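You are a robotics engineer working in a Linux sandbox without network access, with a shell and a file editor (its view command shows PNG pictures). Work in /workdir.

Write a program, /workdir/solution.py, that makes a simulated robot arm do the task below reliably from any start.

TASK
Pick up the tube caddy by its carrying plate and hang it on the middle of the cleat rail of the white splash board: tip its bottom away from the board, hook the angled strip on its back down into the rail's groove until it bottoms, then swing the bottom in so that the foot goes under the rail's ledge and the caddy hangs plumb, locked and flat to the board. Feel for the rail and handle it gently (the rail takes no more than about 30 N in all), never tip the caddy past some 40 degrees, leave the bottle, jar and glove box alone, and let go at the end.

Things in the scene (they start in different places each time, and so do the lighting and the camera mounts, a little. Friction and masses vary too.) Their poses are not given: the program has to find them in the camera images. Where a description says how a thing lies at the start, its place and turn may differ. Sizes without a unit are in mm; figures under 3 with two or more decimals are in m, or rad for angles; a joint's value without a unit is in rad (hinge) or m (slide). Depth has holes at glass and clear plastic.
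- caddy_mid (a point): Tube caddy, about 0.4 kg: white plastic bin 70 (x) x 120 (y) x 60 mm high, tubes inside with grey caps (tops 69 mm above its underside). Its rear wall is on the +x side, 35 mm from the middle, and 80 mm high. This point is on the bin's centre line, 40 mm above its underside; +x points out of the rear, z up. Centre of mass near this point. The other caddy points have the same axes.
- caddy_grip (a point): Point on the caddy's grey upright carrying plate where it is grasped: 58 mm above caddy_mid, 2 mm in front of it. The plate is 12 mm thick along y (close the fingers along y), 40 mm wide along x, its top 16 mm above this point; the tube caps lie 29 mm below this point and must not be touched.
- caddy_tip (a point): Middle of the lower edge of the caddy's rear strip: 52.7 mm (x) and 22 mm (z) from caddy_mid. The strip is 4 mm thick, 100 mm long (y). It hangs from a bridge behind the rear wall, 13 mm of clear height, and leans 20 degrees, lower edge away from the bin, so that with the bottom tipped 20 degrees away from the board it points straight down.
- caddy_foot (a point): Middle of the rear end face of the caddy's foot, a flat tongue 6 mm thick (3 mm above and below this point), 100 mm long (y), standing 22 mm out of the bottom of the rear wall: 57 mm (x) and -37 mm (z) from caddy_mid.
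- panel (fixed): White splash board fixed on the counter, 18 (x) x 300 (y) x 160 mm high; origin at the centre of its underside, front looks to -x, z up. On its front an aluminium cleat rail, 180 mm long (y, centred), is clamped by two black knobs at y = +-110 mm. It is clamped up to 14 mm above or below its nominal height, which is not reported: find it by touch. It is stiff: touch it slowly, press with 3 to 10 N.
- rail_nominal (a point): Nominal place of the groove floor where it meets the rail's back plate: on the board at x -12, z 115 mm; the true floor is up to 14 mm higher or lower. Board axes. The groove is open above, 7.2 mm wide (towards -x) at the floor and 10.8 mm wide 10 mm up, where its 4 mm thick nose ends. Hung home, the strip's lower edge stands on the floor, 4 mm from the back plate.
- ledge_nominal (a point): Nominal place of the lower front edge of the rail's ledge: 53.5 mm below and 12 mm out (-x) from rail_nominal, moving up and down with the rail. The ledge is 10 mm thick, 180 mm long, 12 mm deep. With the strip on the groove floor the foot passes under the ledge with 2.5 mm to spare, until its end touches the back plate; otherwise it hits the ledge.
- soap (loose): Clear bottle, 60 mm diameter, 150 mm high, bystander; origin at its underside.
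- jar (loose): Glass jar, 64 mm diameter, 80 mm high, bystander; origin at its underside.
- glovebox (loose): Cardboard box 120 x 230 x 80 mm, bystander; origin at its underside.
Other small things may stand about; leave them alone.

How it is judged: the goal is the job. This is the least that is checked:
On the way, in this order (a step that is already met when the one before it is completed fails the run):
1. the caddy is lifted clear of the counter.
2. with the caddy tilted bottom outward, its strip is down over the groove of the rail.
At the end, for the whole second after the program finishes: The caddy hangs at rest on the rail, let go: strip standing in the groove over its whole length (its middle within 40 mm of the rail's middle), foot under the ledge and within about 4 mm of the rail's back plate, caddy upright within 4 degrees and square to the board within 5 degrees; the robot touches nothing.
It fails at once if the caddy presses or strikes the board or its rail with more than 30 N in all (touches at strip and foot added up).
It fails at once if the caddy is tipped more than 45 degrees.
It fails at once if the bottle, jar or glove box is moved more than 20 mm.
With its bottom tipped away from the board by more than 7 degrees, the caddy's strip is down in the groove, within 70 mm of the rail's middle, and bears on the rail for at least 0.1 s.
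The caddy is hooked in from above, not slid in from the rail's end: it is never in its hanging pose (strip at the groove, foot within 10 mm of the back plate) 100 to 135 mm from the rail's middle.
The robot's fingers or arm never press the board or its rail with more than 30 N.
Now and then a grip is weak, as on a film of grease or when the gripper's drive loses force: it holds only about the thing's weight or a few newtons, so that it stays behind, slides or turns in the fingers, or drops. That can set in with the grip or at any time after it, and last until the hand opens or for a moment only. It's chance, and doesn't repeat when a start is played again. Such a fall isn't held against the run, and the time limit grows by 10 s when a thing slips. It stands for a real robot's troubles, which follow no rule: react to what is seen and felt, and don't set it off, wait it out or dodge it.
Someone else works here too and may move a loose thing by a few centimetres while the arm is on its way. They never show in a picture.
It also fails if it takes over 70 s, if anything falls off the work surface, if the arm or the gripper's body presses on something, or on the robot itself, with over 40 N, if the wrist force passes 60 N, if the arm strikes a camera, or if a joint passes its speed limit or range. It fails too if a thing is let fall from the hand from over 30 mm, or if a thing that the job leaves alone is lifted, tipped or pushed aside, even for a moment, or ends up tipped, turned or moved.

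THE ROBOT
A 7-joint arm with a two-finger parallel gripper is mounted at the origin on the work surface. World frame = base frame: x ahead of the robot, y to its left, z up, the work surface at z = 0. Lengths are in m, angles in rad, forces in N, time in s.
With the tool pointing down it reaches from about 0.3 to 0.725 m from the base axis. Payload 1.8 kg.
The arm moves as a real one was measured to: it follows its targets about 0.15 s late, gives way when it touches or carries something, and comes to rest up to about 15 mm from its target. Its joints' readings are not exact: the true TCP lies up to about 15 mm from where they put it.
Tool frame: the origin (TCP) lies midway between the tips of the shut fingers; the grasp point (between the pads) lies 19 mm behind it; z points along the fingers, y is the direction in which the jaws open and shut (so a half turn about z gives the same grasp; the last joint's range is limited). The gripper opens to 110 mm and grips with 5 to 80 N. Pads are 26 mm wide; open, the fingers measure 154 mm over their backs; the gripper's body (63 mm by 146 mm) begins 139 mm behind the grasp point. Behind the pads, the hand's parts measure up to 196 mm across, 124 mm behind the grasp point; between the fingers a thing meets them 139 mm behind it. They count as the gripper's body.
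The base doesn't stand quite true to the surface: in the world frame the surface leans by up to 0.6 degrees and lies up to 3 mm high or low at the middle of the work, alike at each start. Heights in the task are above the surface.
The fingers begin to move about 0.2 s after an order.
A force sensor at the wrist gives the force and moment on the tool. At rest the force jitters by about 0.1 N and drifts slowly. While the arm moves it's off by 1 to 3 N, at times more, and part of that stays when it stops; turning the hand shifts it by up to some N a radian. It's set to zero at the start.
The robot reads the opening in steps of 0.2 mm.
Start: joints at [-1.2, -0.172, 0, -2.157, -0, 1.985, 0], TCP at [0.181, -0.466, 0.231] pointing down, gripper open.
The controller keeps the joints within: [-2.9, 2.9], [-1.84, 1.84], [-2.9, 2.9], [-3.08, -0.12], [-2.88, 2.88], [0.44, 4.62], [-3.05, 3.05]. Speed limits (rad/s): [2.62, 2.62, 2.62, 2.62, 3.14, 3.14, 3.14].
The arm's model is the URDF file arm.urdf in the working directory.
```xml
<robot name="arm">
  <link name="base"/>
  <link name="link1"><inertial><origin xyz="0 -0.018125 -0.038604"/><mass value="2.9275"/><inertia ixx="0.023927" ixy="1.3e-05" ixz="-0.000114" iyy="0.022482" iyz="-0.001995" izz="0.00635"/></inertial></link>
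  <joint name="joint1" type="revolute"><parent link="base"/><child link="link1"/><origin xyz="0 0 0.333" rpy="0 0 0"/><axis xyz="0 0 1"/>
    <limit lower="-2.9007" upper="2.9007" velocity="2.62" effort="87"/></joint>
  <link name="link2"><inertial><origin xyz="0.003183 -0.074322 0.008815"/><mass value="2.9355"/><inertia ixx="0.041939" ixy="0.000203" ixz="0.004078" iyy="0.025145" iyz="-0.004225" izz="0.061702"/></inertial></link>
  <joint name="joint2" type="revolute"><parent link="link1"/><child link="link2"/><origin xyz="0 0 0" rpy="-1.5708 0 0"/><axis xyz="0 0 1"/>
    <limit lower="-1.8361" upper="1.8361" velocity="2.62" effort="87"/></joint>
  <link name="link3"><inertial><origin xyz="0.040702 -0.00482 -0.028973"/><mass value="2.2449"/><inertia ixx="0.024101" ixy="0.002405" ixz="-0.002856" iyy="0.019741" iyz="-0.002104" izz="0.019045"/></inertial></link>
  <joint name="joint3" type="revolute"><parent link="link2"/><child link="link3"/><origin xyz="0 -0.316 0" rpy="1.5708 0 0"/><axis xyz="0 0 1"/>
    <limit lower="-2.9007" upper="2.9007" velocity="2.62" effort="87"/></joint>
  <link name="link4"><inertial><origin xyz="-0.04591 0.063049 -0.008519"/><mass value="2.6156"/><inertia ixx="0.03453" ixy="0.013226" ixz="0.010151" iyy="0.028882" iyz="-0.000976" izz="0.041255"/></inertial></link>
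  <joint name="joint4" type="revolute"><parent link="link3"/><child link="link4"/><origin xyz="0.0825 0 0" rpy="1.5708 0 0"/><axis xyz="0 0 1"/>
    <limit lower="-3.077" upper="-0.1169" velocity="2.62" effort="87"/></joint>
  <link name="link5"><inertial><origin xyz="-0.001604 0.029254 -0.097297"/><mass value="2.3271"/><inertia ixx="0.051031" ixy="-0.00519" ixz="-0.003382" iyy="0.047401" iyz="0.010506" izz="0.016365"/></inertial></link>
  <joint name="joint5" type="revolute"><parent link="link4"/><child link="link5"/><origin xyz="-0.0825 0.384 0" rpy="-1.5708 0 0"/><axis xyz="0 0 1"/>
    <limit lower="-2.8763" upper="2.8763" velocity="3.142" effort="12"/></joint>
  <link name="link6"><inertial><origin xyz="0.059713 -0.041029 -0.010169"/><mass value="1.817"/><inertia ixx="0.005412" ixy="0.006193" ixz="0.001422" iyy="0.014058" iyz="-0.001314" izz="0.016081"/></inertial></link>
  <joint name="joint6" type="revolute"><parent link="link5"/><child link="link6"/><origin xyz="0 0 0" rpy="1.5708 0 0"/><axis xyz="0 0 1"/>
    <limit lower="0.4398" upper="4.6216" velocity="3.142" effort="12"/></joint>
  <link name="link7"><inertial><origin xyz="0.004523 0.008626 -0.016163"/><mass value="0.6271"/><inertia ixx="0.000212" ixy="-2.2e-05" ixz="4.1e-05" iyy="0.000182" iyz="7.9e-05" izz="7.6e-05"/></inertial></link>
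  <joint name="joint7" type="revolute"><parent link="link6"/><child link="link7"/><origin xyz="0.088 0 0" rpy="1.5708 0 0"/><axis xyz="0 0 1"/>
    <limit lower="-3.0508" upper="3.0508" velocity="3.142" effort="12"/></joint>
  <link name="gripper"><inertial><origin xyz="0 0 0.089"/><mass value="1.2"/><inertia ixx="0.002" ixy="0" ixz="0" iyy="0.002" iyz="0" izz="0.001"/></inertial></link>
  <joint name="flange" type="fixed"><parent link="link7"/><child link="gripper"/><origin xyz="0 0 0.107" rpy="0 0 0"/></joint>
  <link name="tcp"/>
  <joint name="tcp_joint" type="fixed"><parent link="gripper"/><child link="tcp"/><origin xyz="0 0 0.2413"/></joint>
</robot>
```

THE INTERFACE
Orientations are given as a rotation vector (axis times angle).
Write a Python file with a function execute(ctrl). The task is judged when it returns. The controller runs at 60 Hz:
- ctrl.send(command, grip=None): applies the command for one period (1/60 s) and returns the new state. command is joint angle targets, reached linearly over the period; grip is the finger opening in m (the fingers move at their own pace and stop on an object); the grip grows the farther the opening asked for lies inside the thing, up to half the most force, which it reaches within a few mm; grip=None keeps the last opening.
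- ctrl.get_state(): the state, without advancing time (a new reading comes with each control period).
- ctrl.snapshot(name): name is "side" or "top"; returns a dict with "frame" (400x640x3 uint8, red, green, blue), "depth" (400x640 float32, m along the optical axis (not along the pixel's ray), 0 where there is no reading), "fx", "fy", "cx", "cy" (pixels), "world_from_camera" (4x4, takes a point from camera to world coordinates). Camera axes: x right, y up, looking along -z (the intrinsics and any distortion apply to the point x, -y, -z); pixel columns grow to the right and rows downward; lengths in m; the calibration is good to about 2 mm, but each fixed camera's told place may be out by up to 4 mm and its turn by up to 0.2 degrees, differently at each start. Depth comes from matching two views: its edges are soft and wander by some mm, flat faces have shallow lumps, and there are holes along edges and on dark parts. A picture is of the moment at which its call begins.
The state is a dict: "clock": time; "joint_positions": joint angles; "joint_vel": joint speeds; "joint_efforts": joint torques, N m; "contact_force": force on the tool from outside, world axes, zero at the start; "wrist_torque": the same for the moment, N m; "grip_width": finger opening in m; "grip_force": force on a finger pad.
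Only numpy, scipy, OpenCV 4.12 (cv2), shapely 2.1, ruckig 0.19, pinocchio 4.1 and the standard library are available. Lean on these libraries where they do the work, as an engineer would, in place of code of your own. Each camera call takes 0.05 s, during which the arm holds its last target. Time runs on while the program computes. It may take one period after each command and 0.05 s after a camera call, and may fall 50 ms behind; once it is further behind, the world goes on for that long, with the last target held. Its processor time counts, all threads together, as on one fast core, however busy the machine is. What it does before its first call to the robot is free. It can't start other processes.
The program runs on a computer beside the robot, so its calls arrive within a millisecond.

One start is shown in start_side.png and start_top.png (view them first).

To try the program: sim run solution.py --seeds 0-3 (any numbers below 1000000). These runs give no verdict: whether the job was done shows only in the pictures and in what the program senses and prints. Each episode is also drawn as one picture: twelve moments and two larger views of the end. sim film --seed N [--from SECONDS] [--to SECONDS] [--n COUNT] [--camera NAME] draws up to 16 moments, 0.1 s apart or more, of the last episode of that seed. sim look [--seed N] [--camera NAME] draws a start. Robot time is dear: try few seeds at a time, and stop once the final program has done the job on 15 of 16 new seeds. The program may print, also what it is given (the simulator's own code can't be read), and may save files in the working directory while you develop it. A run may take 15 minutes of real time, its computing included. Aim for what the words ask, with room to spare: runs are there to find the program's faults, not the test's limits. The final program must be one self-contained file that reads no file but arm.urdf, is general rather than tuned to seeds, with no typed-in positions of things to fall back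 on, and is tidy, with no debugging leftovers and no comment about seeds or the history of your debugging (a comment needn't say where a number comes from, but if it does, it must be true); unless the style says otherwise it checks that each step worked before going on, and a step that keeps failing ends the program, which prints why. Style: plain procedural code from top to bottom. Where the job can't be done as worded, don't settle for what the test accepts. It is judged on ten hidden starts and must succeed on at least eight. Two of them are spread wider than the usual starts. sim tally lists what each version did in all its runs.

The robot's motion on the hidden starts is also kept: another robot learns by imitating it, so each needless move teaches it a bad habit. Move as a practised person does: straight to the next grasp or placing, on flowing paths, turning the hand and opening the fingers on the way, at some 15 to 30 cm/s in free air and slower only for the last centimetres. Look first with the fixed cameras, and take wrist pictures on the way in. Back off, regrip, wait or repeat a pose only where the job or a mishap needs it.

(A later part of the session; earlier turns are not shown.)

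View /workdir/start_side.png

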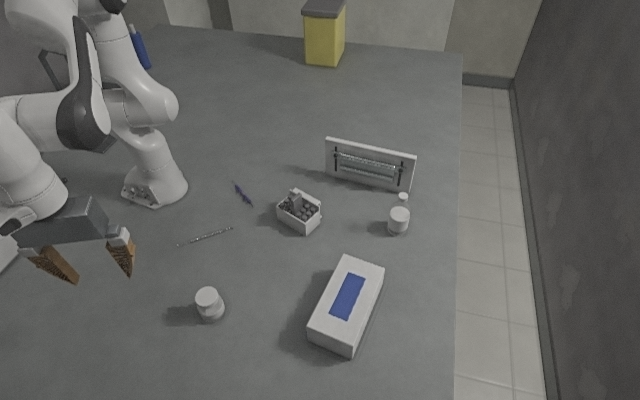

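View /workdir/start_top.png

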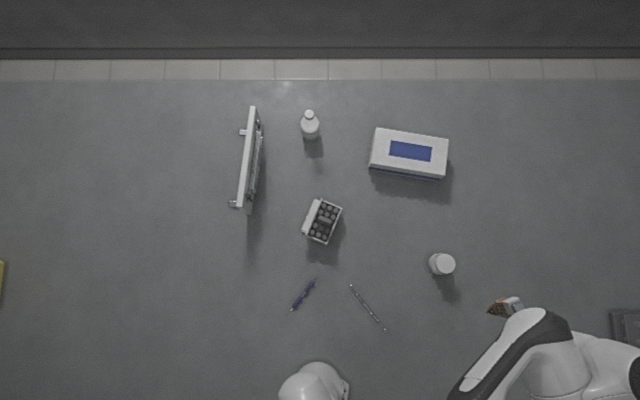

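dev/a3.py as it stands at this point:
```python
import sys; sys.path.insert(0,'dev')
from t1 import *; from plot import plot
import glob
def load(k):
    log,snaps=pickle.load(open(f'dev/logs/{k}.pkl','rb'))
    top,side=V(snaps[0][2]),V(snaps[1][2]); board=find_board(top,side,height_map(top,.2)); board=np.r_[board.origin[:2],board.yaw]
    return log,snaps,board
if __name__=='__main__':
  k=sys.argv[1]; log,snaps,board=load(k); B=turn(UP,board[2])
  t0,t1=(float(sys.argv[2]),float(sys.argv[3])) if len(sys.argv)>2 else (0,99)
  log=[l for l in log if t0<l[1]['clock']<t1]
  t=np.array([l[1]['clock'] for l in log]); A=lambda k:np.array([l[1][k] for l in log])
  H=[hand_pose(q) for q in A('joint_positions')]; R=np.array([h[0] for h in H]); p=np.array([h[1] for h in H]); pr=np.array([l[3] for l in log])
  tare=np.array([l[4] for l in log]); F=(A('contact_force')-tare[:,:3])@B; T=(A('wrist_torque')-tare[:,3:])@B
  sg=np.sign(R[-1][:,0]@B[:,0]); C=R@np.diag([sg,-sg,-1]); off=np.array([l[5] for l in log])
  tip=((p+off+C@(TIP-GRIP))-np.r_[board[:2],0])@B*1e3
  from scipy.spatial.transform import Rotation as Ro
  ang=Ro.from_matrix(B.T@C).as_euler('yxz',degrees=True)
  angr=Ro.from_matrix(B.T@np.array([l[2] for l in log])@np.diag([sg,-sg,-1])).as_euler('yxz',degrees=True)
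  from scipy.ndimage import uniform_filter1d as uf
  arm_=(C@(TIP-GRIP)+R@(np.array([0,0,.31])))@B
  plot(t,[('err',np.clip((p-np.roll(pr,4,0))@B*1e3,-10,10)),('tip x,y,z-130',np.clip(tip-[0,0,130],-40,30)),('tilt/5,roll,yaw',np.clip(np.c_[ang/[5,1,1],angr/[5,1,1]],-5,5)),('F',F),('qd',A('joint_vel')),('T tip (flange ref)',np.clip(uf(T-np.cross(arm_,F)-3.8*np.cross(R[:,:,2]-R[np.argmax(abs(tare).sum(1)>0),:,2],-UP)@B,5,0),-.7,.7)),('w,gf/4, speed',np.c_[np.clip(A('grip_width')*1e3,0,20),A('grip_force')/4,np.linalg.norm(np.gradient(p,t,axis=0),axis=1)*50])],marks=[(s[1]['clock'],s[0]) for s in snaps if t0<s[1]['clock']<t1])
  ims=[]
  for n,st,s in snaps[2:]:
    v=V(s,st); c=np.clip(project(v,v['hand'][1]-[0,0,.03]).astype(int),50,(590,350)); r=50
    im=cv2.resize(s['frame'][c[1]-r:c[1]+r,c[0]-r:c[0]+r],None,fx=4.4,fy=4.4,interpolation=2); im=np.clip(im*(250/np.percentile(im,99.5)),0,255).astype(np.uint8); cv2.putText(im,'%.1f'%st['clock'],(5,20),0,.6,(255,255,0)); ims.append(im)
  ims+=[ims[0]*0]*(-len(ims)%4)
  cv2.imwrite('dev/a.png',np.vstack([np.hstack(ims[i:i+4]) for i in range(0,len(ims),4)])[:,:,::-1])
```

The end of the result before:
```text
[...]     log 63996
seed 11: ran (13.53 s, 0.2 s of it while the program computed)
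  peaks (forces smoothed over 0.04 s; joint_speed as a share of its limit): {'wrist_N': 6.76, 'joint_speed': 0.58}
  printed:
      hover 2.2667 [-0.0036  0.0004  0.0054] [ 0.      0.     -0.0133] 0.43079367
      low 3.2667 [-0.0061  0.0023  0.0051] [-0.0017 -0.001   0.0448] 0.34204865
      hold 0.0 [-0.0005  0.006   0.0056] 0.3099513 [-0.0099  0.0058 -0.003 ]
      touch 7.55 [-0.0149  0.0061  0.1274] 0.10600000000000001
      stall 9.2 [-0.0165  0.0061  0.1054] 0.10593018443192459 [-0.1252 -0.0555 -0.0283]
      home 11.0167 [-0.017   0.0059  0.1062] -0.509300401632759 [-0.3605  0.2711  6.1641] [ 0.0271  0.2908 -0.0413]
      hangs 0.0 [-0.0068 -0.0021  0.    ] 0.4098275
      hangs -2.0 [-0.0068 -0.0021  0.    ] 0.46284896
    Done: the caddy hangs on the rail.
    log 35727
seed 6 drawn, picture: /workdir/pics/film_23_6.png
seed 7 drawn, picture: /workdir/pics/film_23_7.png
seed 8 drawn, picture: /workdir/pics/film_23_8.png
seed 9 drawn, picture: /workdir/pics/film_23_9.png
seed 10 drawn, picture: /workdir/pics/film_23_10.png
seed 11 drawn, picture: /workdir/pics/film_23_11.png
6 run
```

```bash
cd /workdir; python3 dev/a3.py 36987 0 12; cp dev/p.png dev/p2.png; cp dev/a.png dev/a2.png; python3 dev/a3.py 61488
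```

View /workdir/dev/a.png

View /workdir/dev/p.png

View /workdir/dev/p2.png

View /workdir/dev/a2.png

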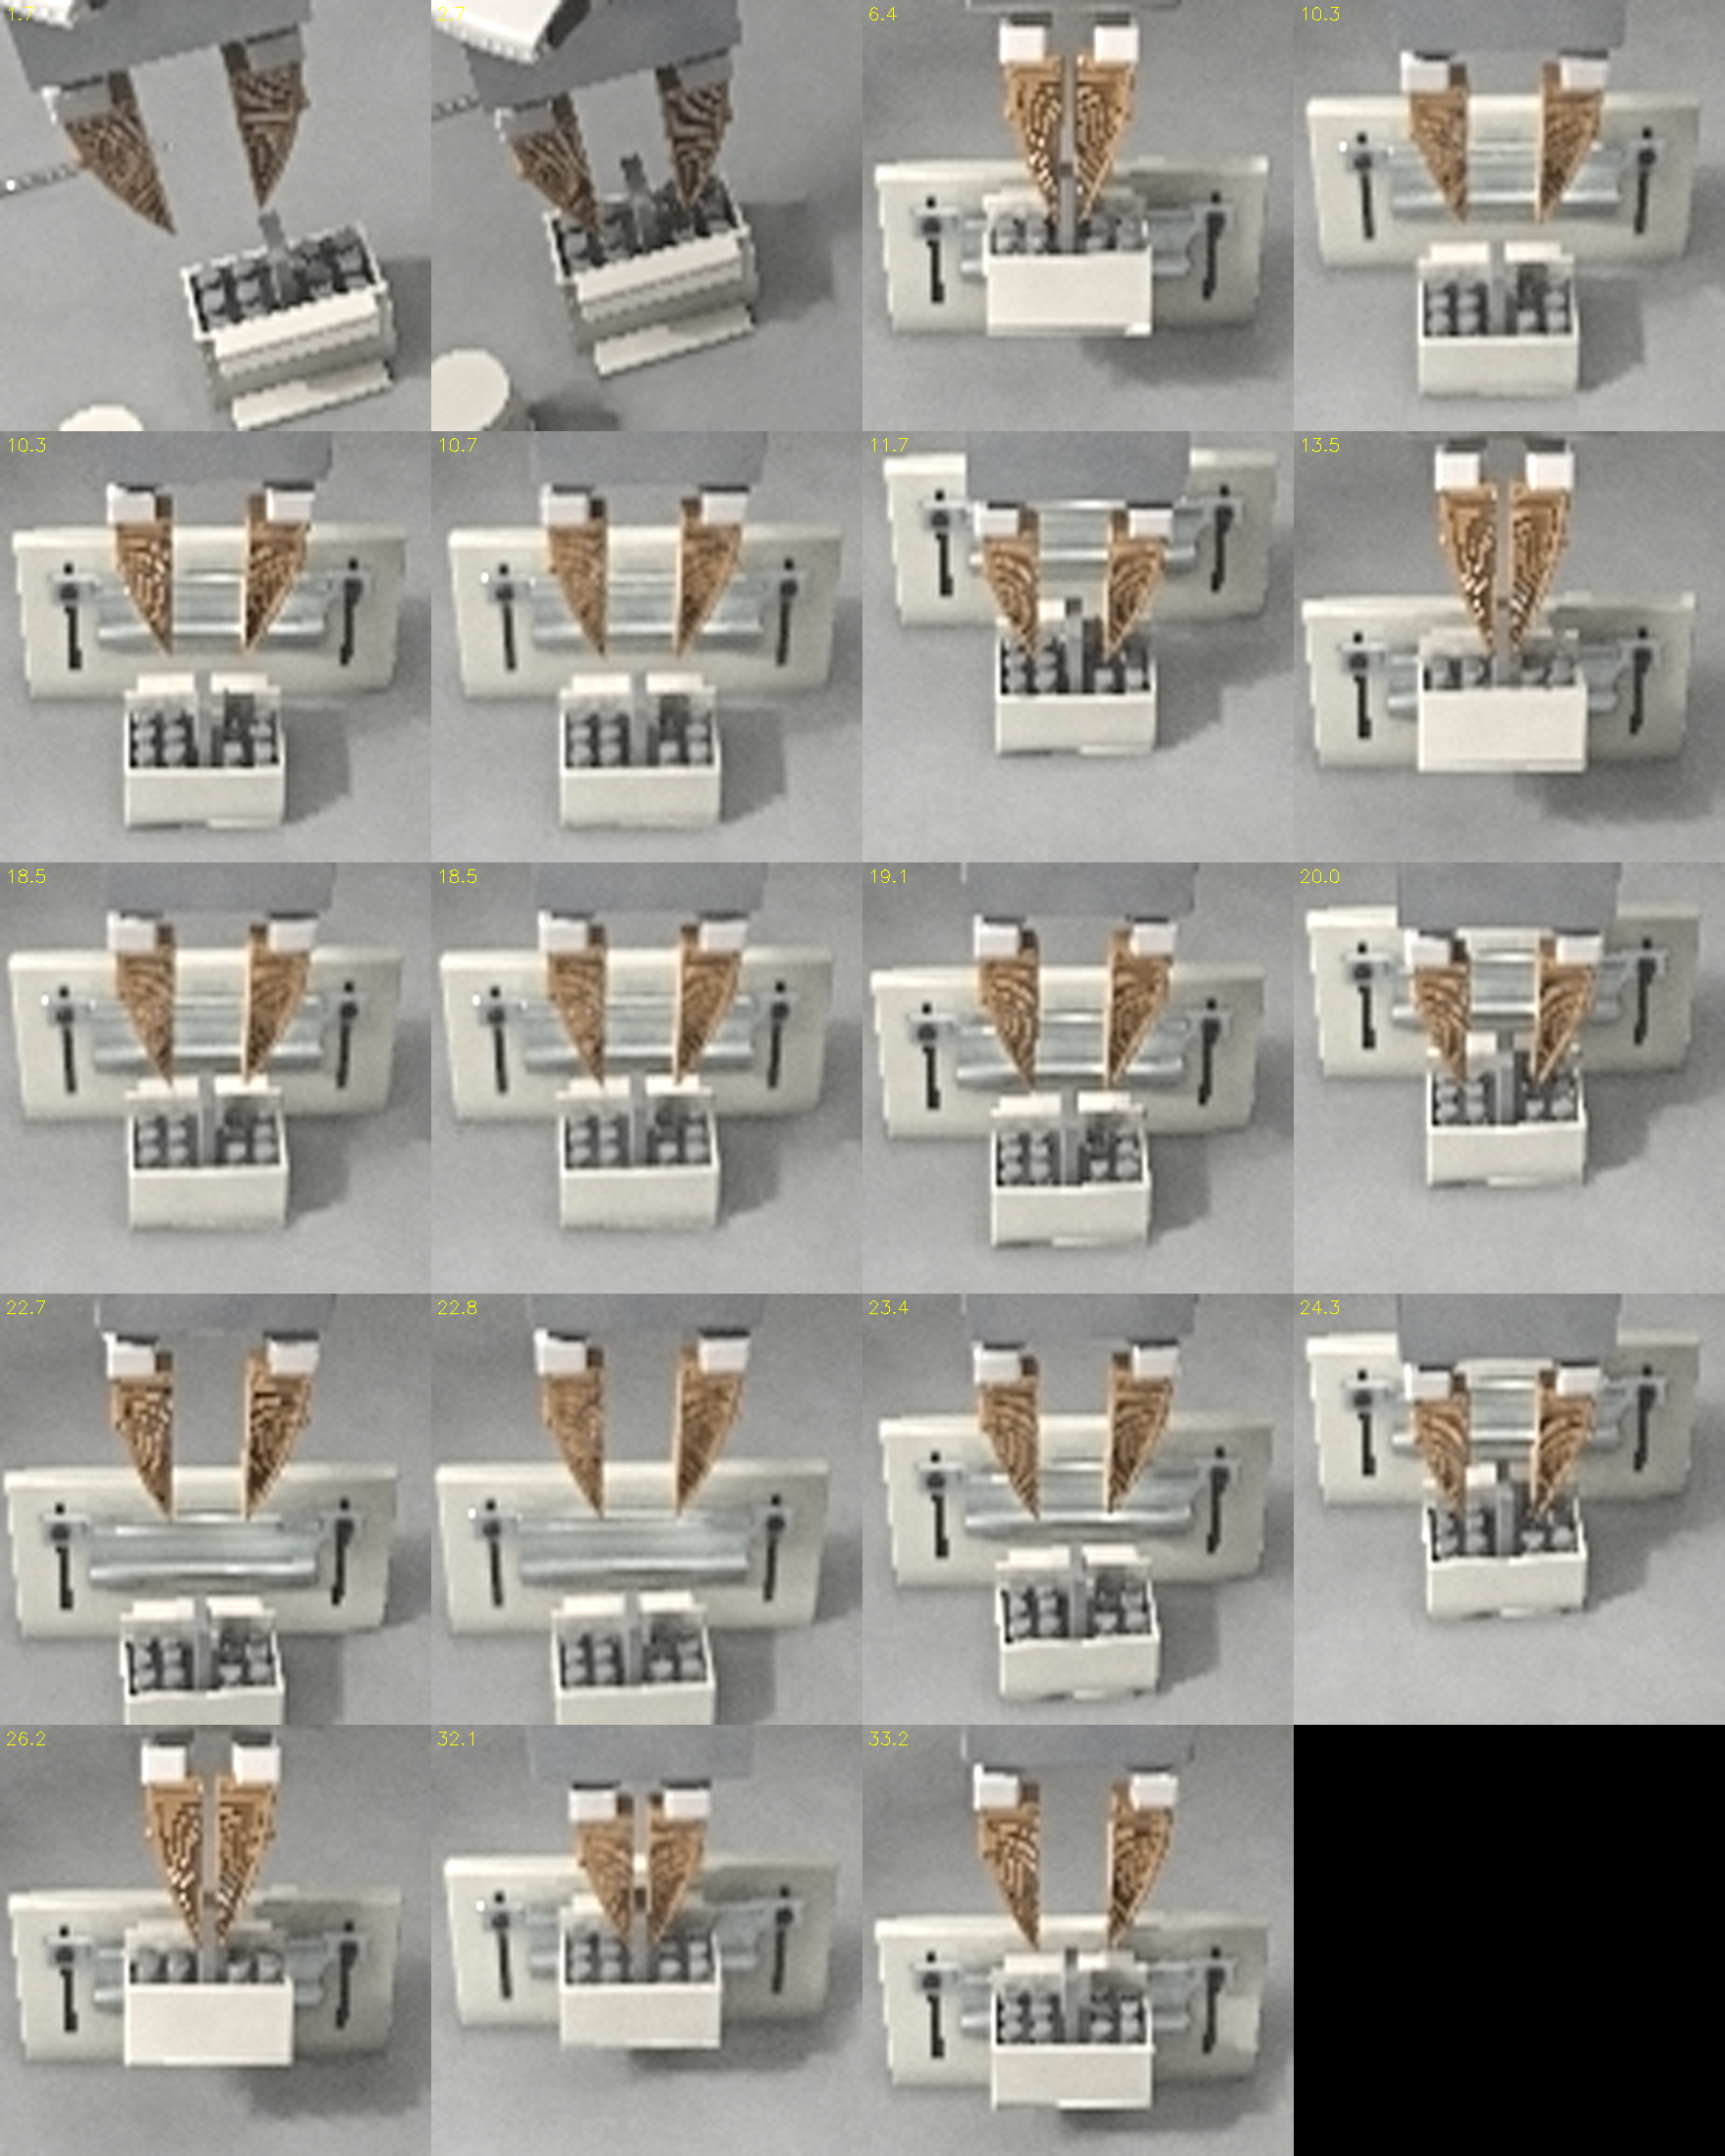

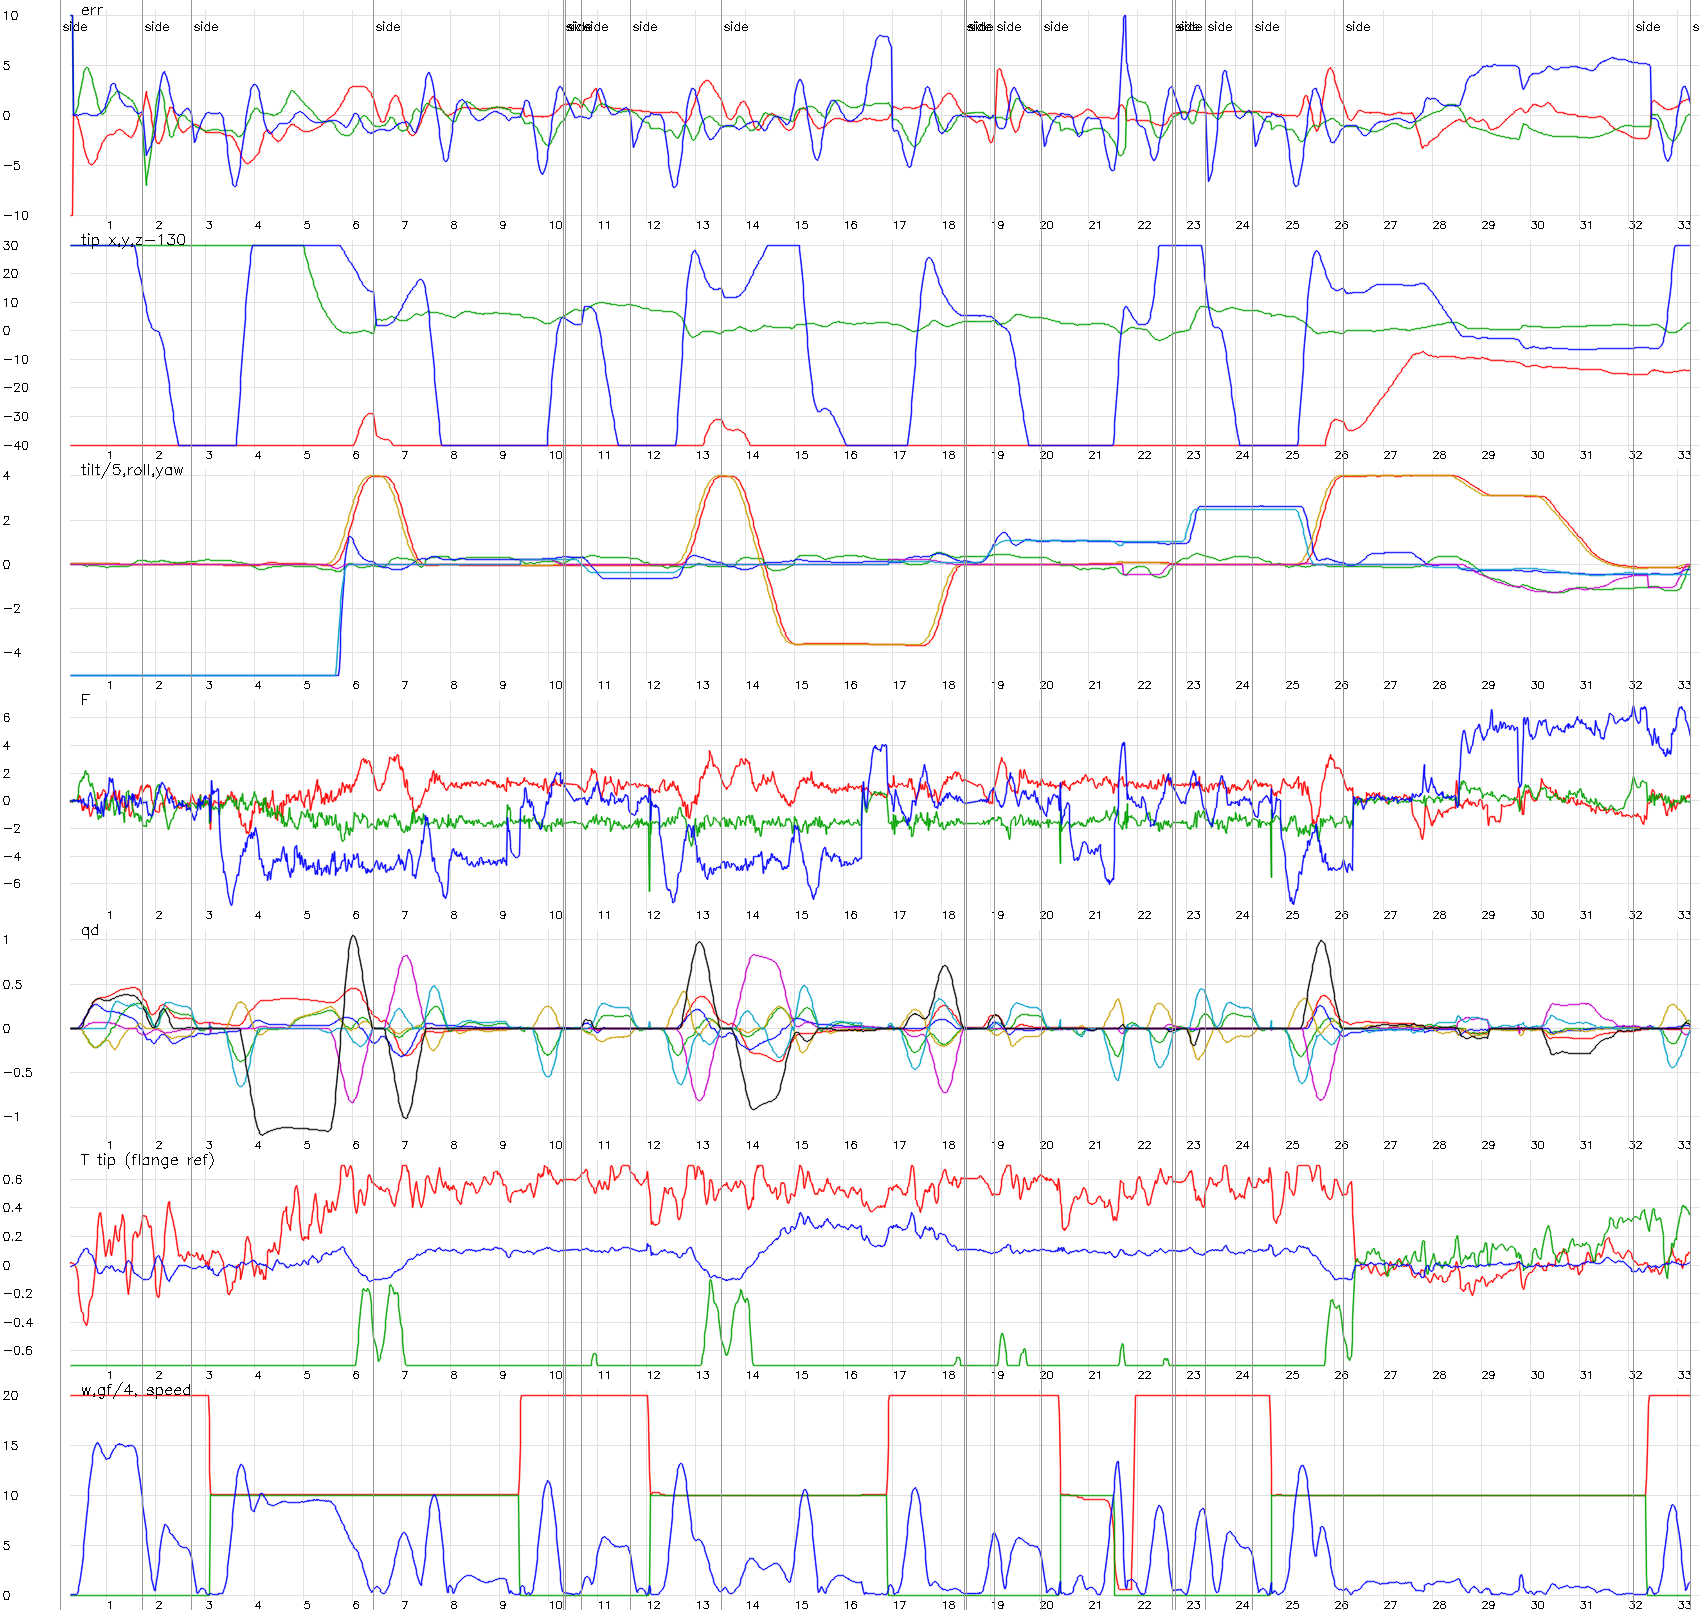

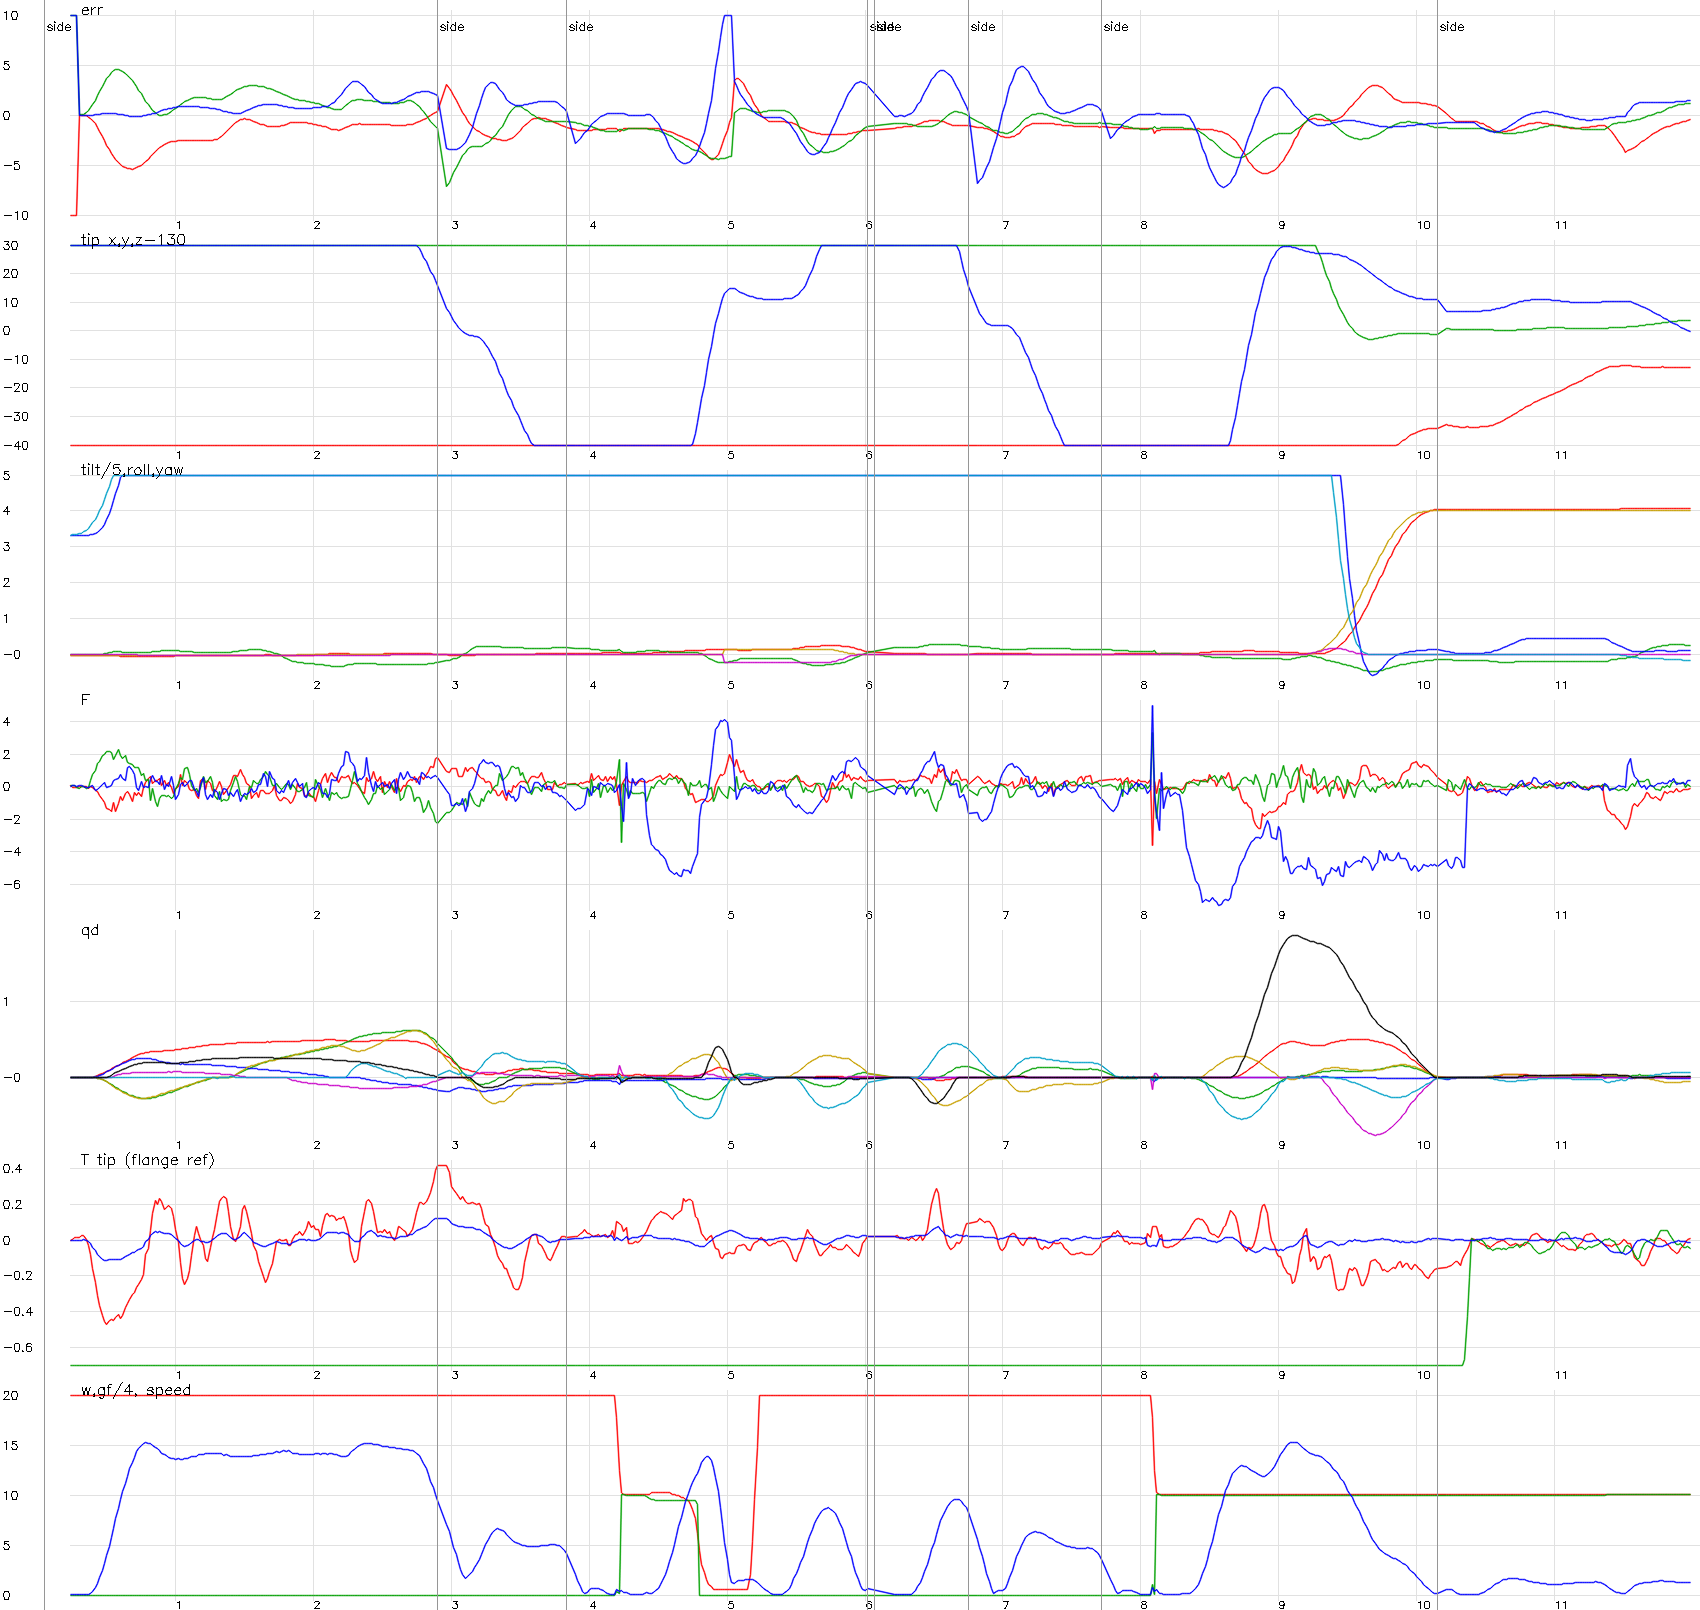

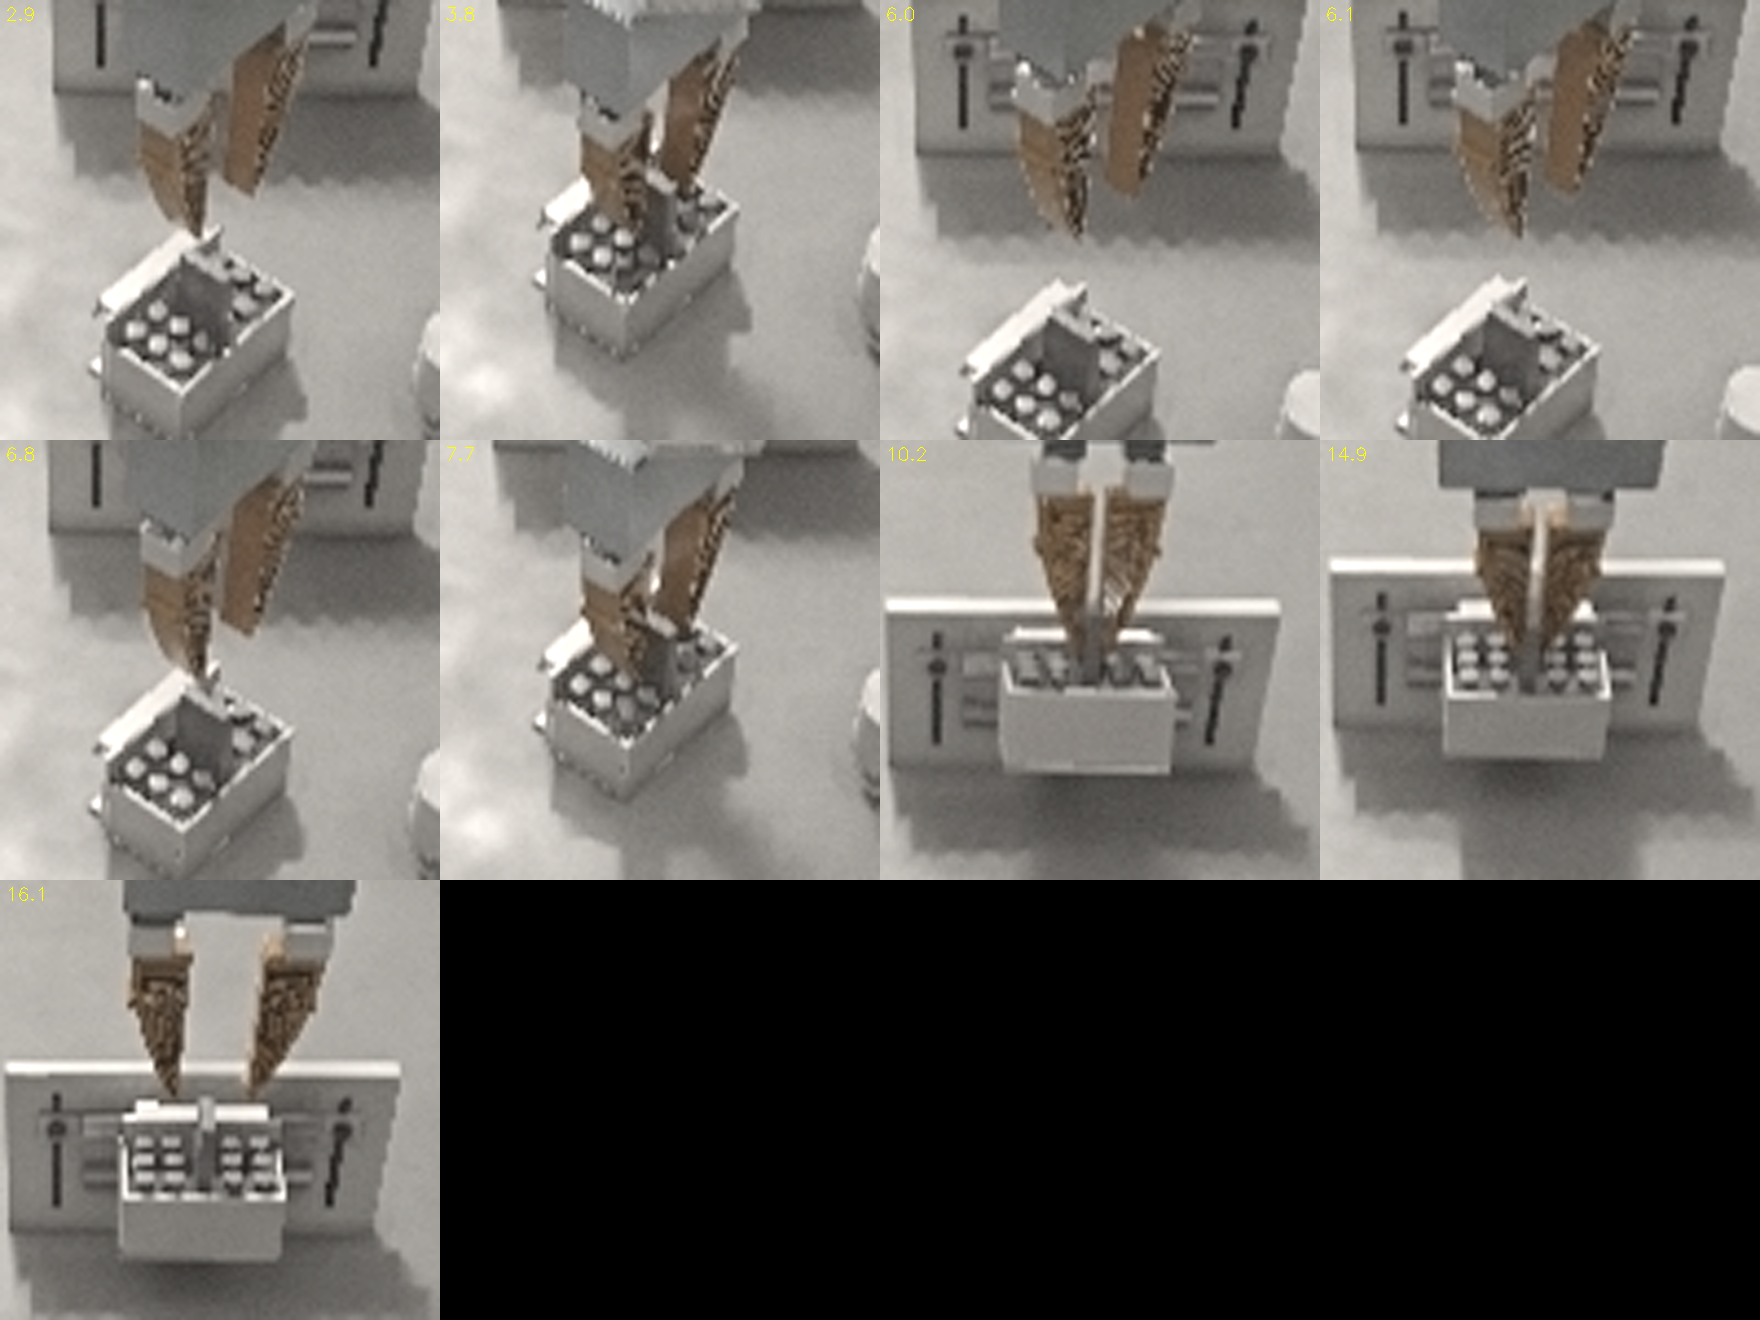

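```bash
cd /workdir; cat > dev/t5.py <<'E'
import sys; sys.path.insert(0,'dev')
from a3 import *
ims=[]
for k,idx in (('61488',(2,3,4,7,18)),('35727',(2,3,4,5,6)),('41599',(2,3,4,5,6)),('63996',(2,3,4,5,6)),('98752',(2,3,4,5,6))):
    log,snaps=pickle.load(open(f'dev/logs/{k}.pkl','rb'))
    for i in idx:
        n,st,s=snaps[i]; v=V(s,st); o=hand_offset(v); R,p=v['hand']
        if o is None: o=np.zeros(3)
        v['hand']=(R,p+o); E=finger_outline(v).reshape(-1,2,2).mean(1)
        c=project(v,p-.075*R[:,2]).astype(int); r=38; z=5
        im=cv2.resize(s['frame'][c[1]-r:c[1]+r,c[0]-r:c[0]+r],None,fx=z,fy=z,interpolation=2); im=np.clip(im*(250/np.percentile(im,99)),0,255).astype(np.uint8)
        for q in (E-c+r+.5)*z-.5: cv2.circle(im,tuple(np.round(q).astype(int)),1,(0,255,0),-1)
        for P in grid([-.024,.024],[-.072,.072],[-.158]): cv2.circle(im,tuple(np.round((project(v,p+o+R@(P-PADS))-c+r+.5)*z-.5).astype(int)),2,(255,0,0),-1)
        cv2.putText(im,str(np.round(o*1e3,1))+' v%.1f'%(o@v['R'][:,1]*1e3),(5,370),0,.55,(255,255,0),1); ims.append(im)
cv2.imwrite('dev/a.png',np.vstack([np.hstack(ims[i:i+5]) for i in range(0,25,5)])[:,:,::-1])
E
python3 dev/t5.py
```

View /workdir/dev/a.png

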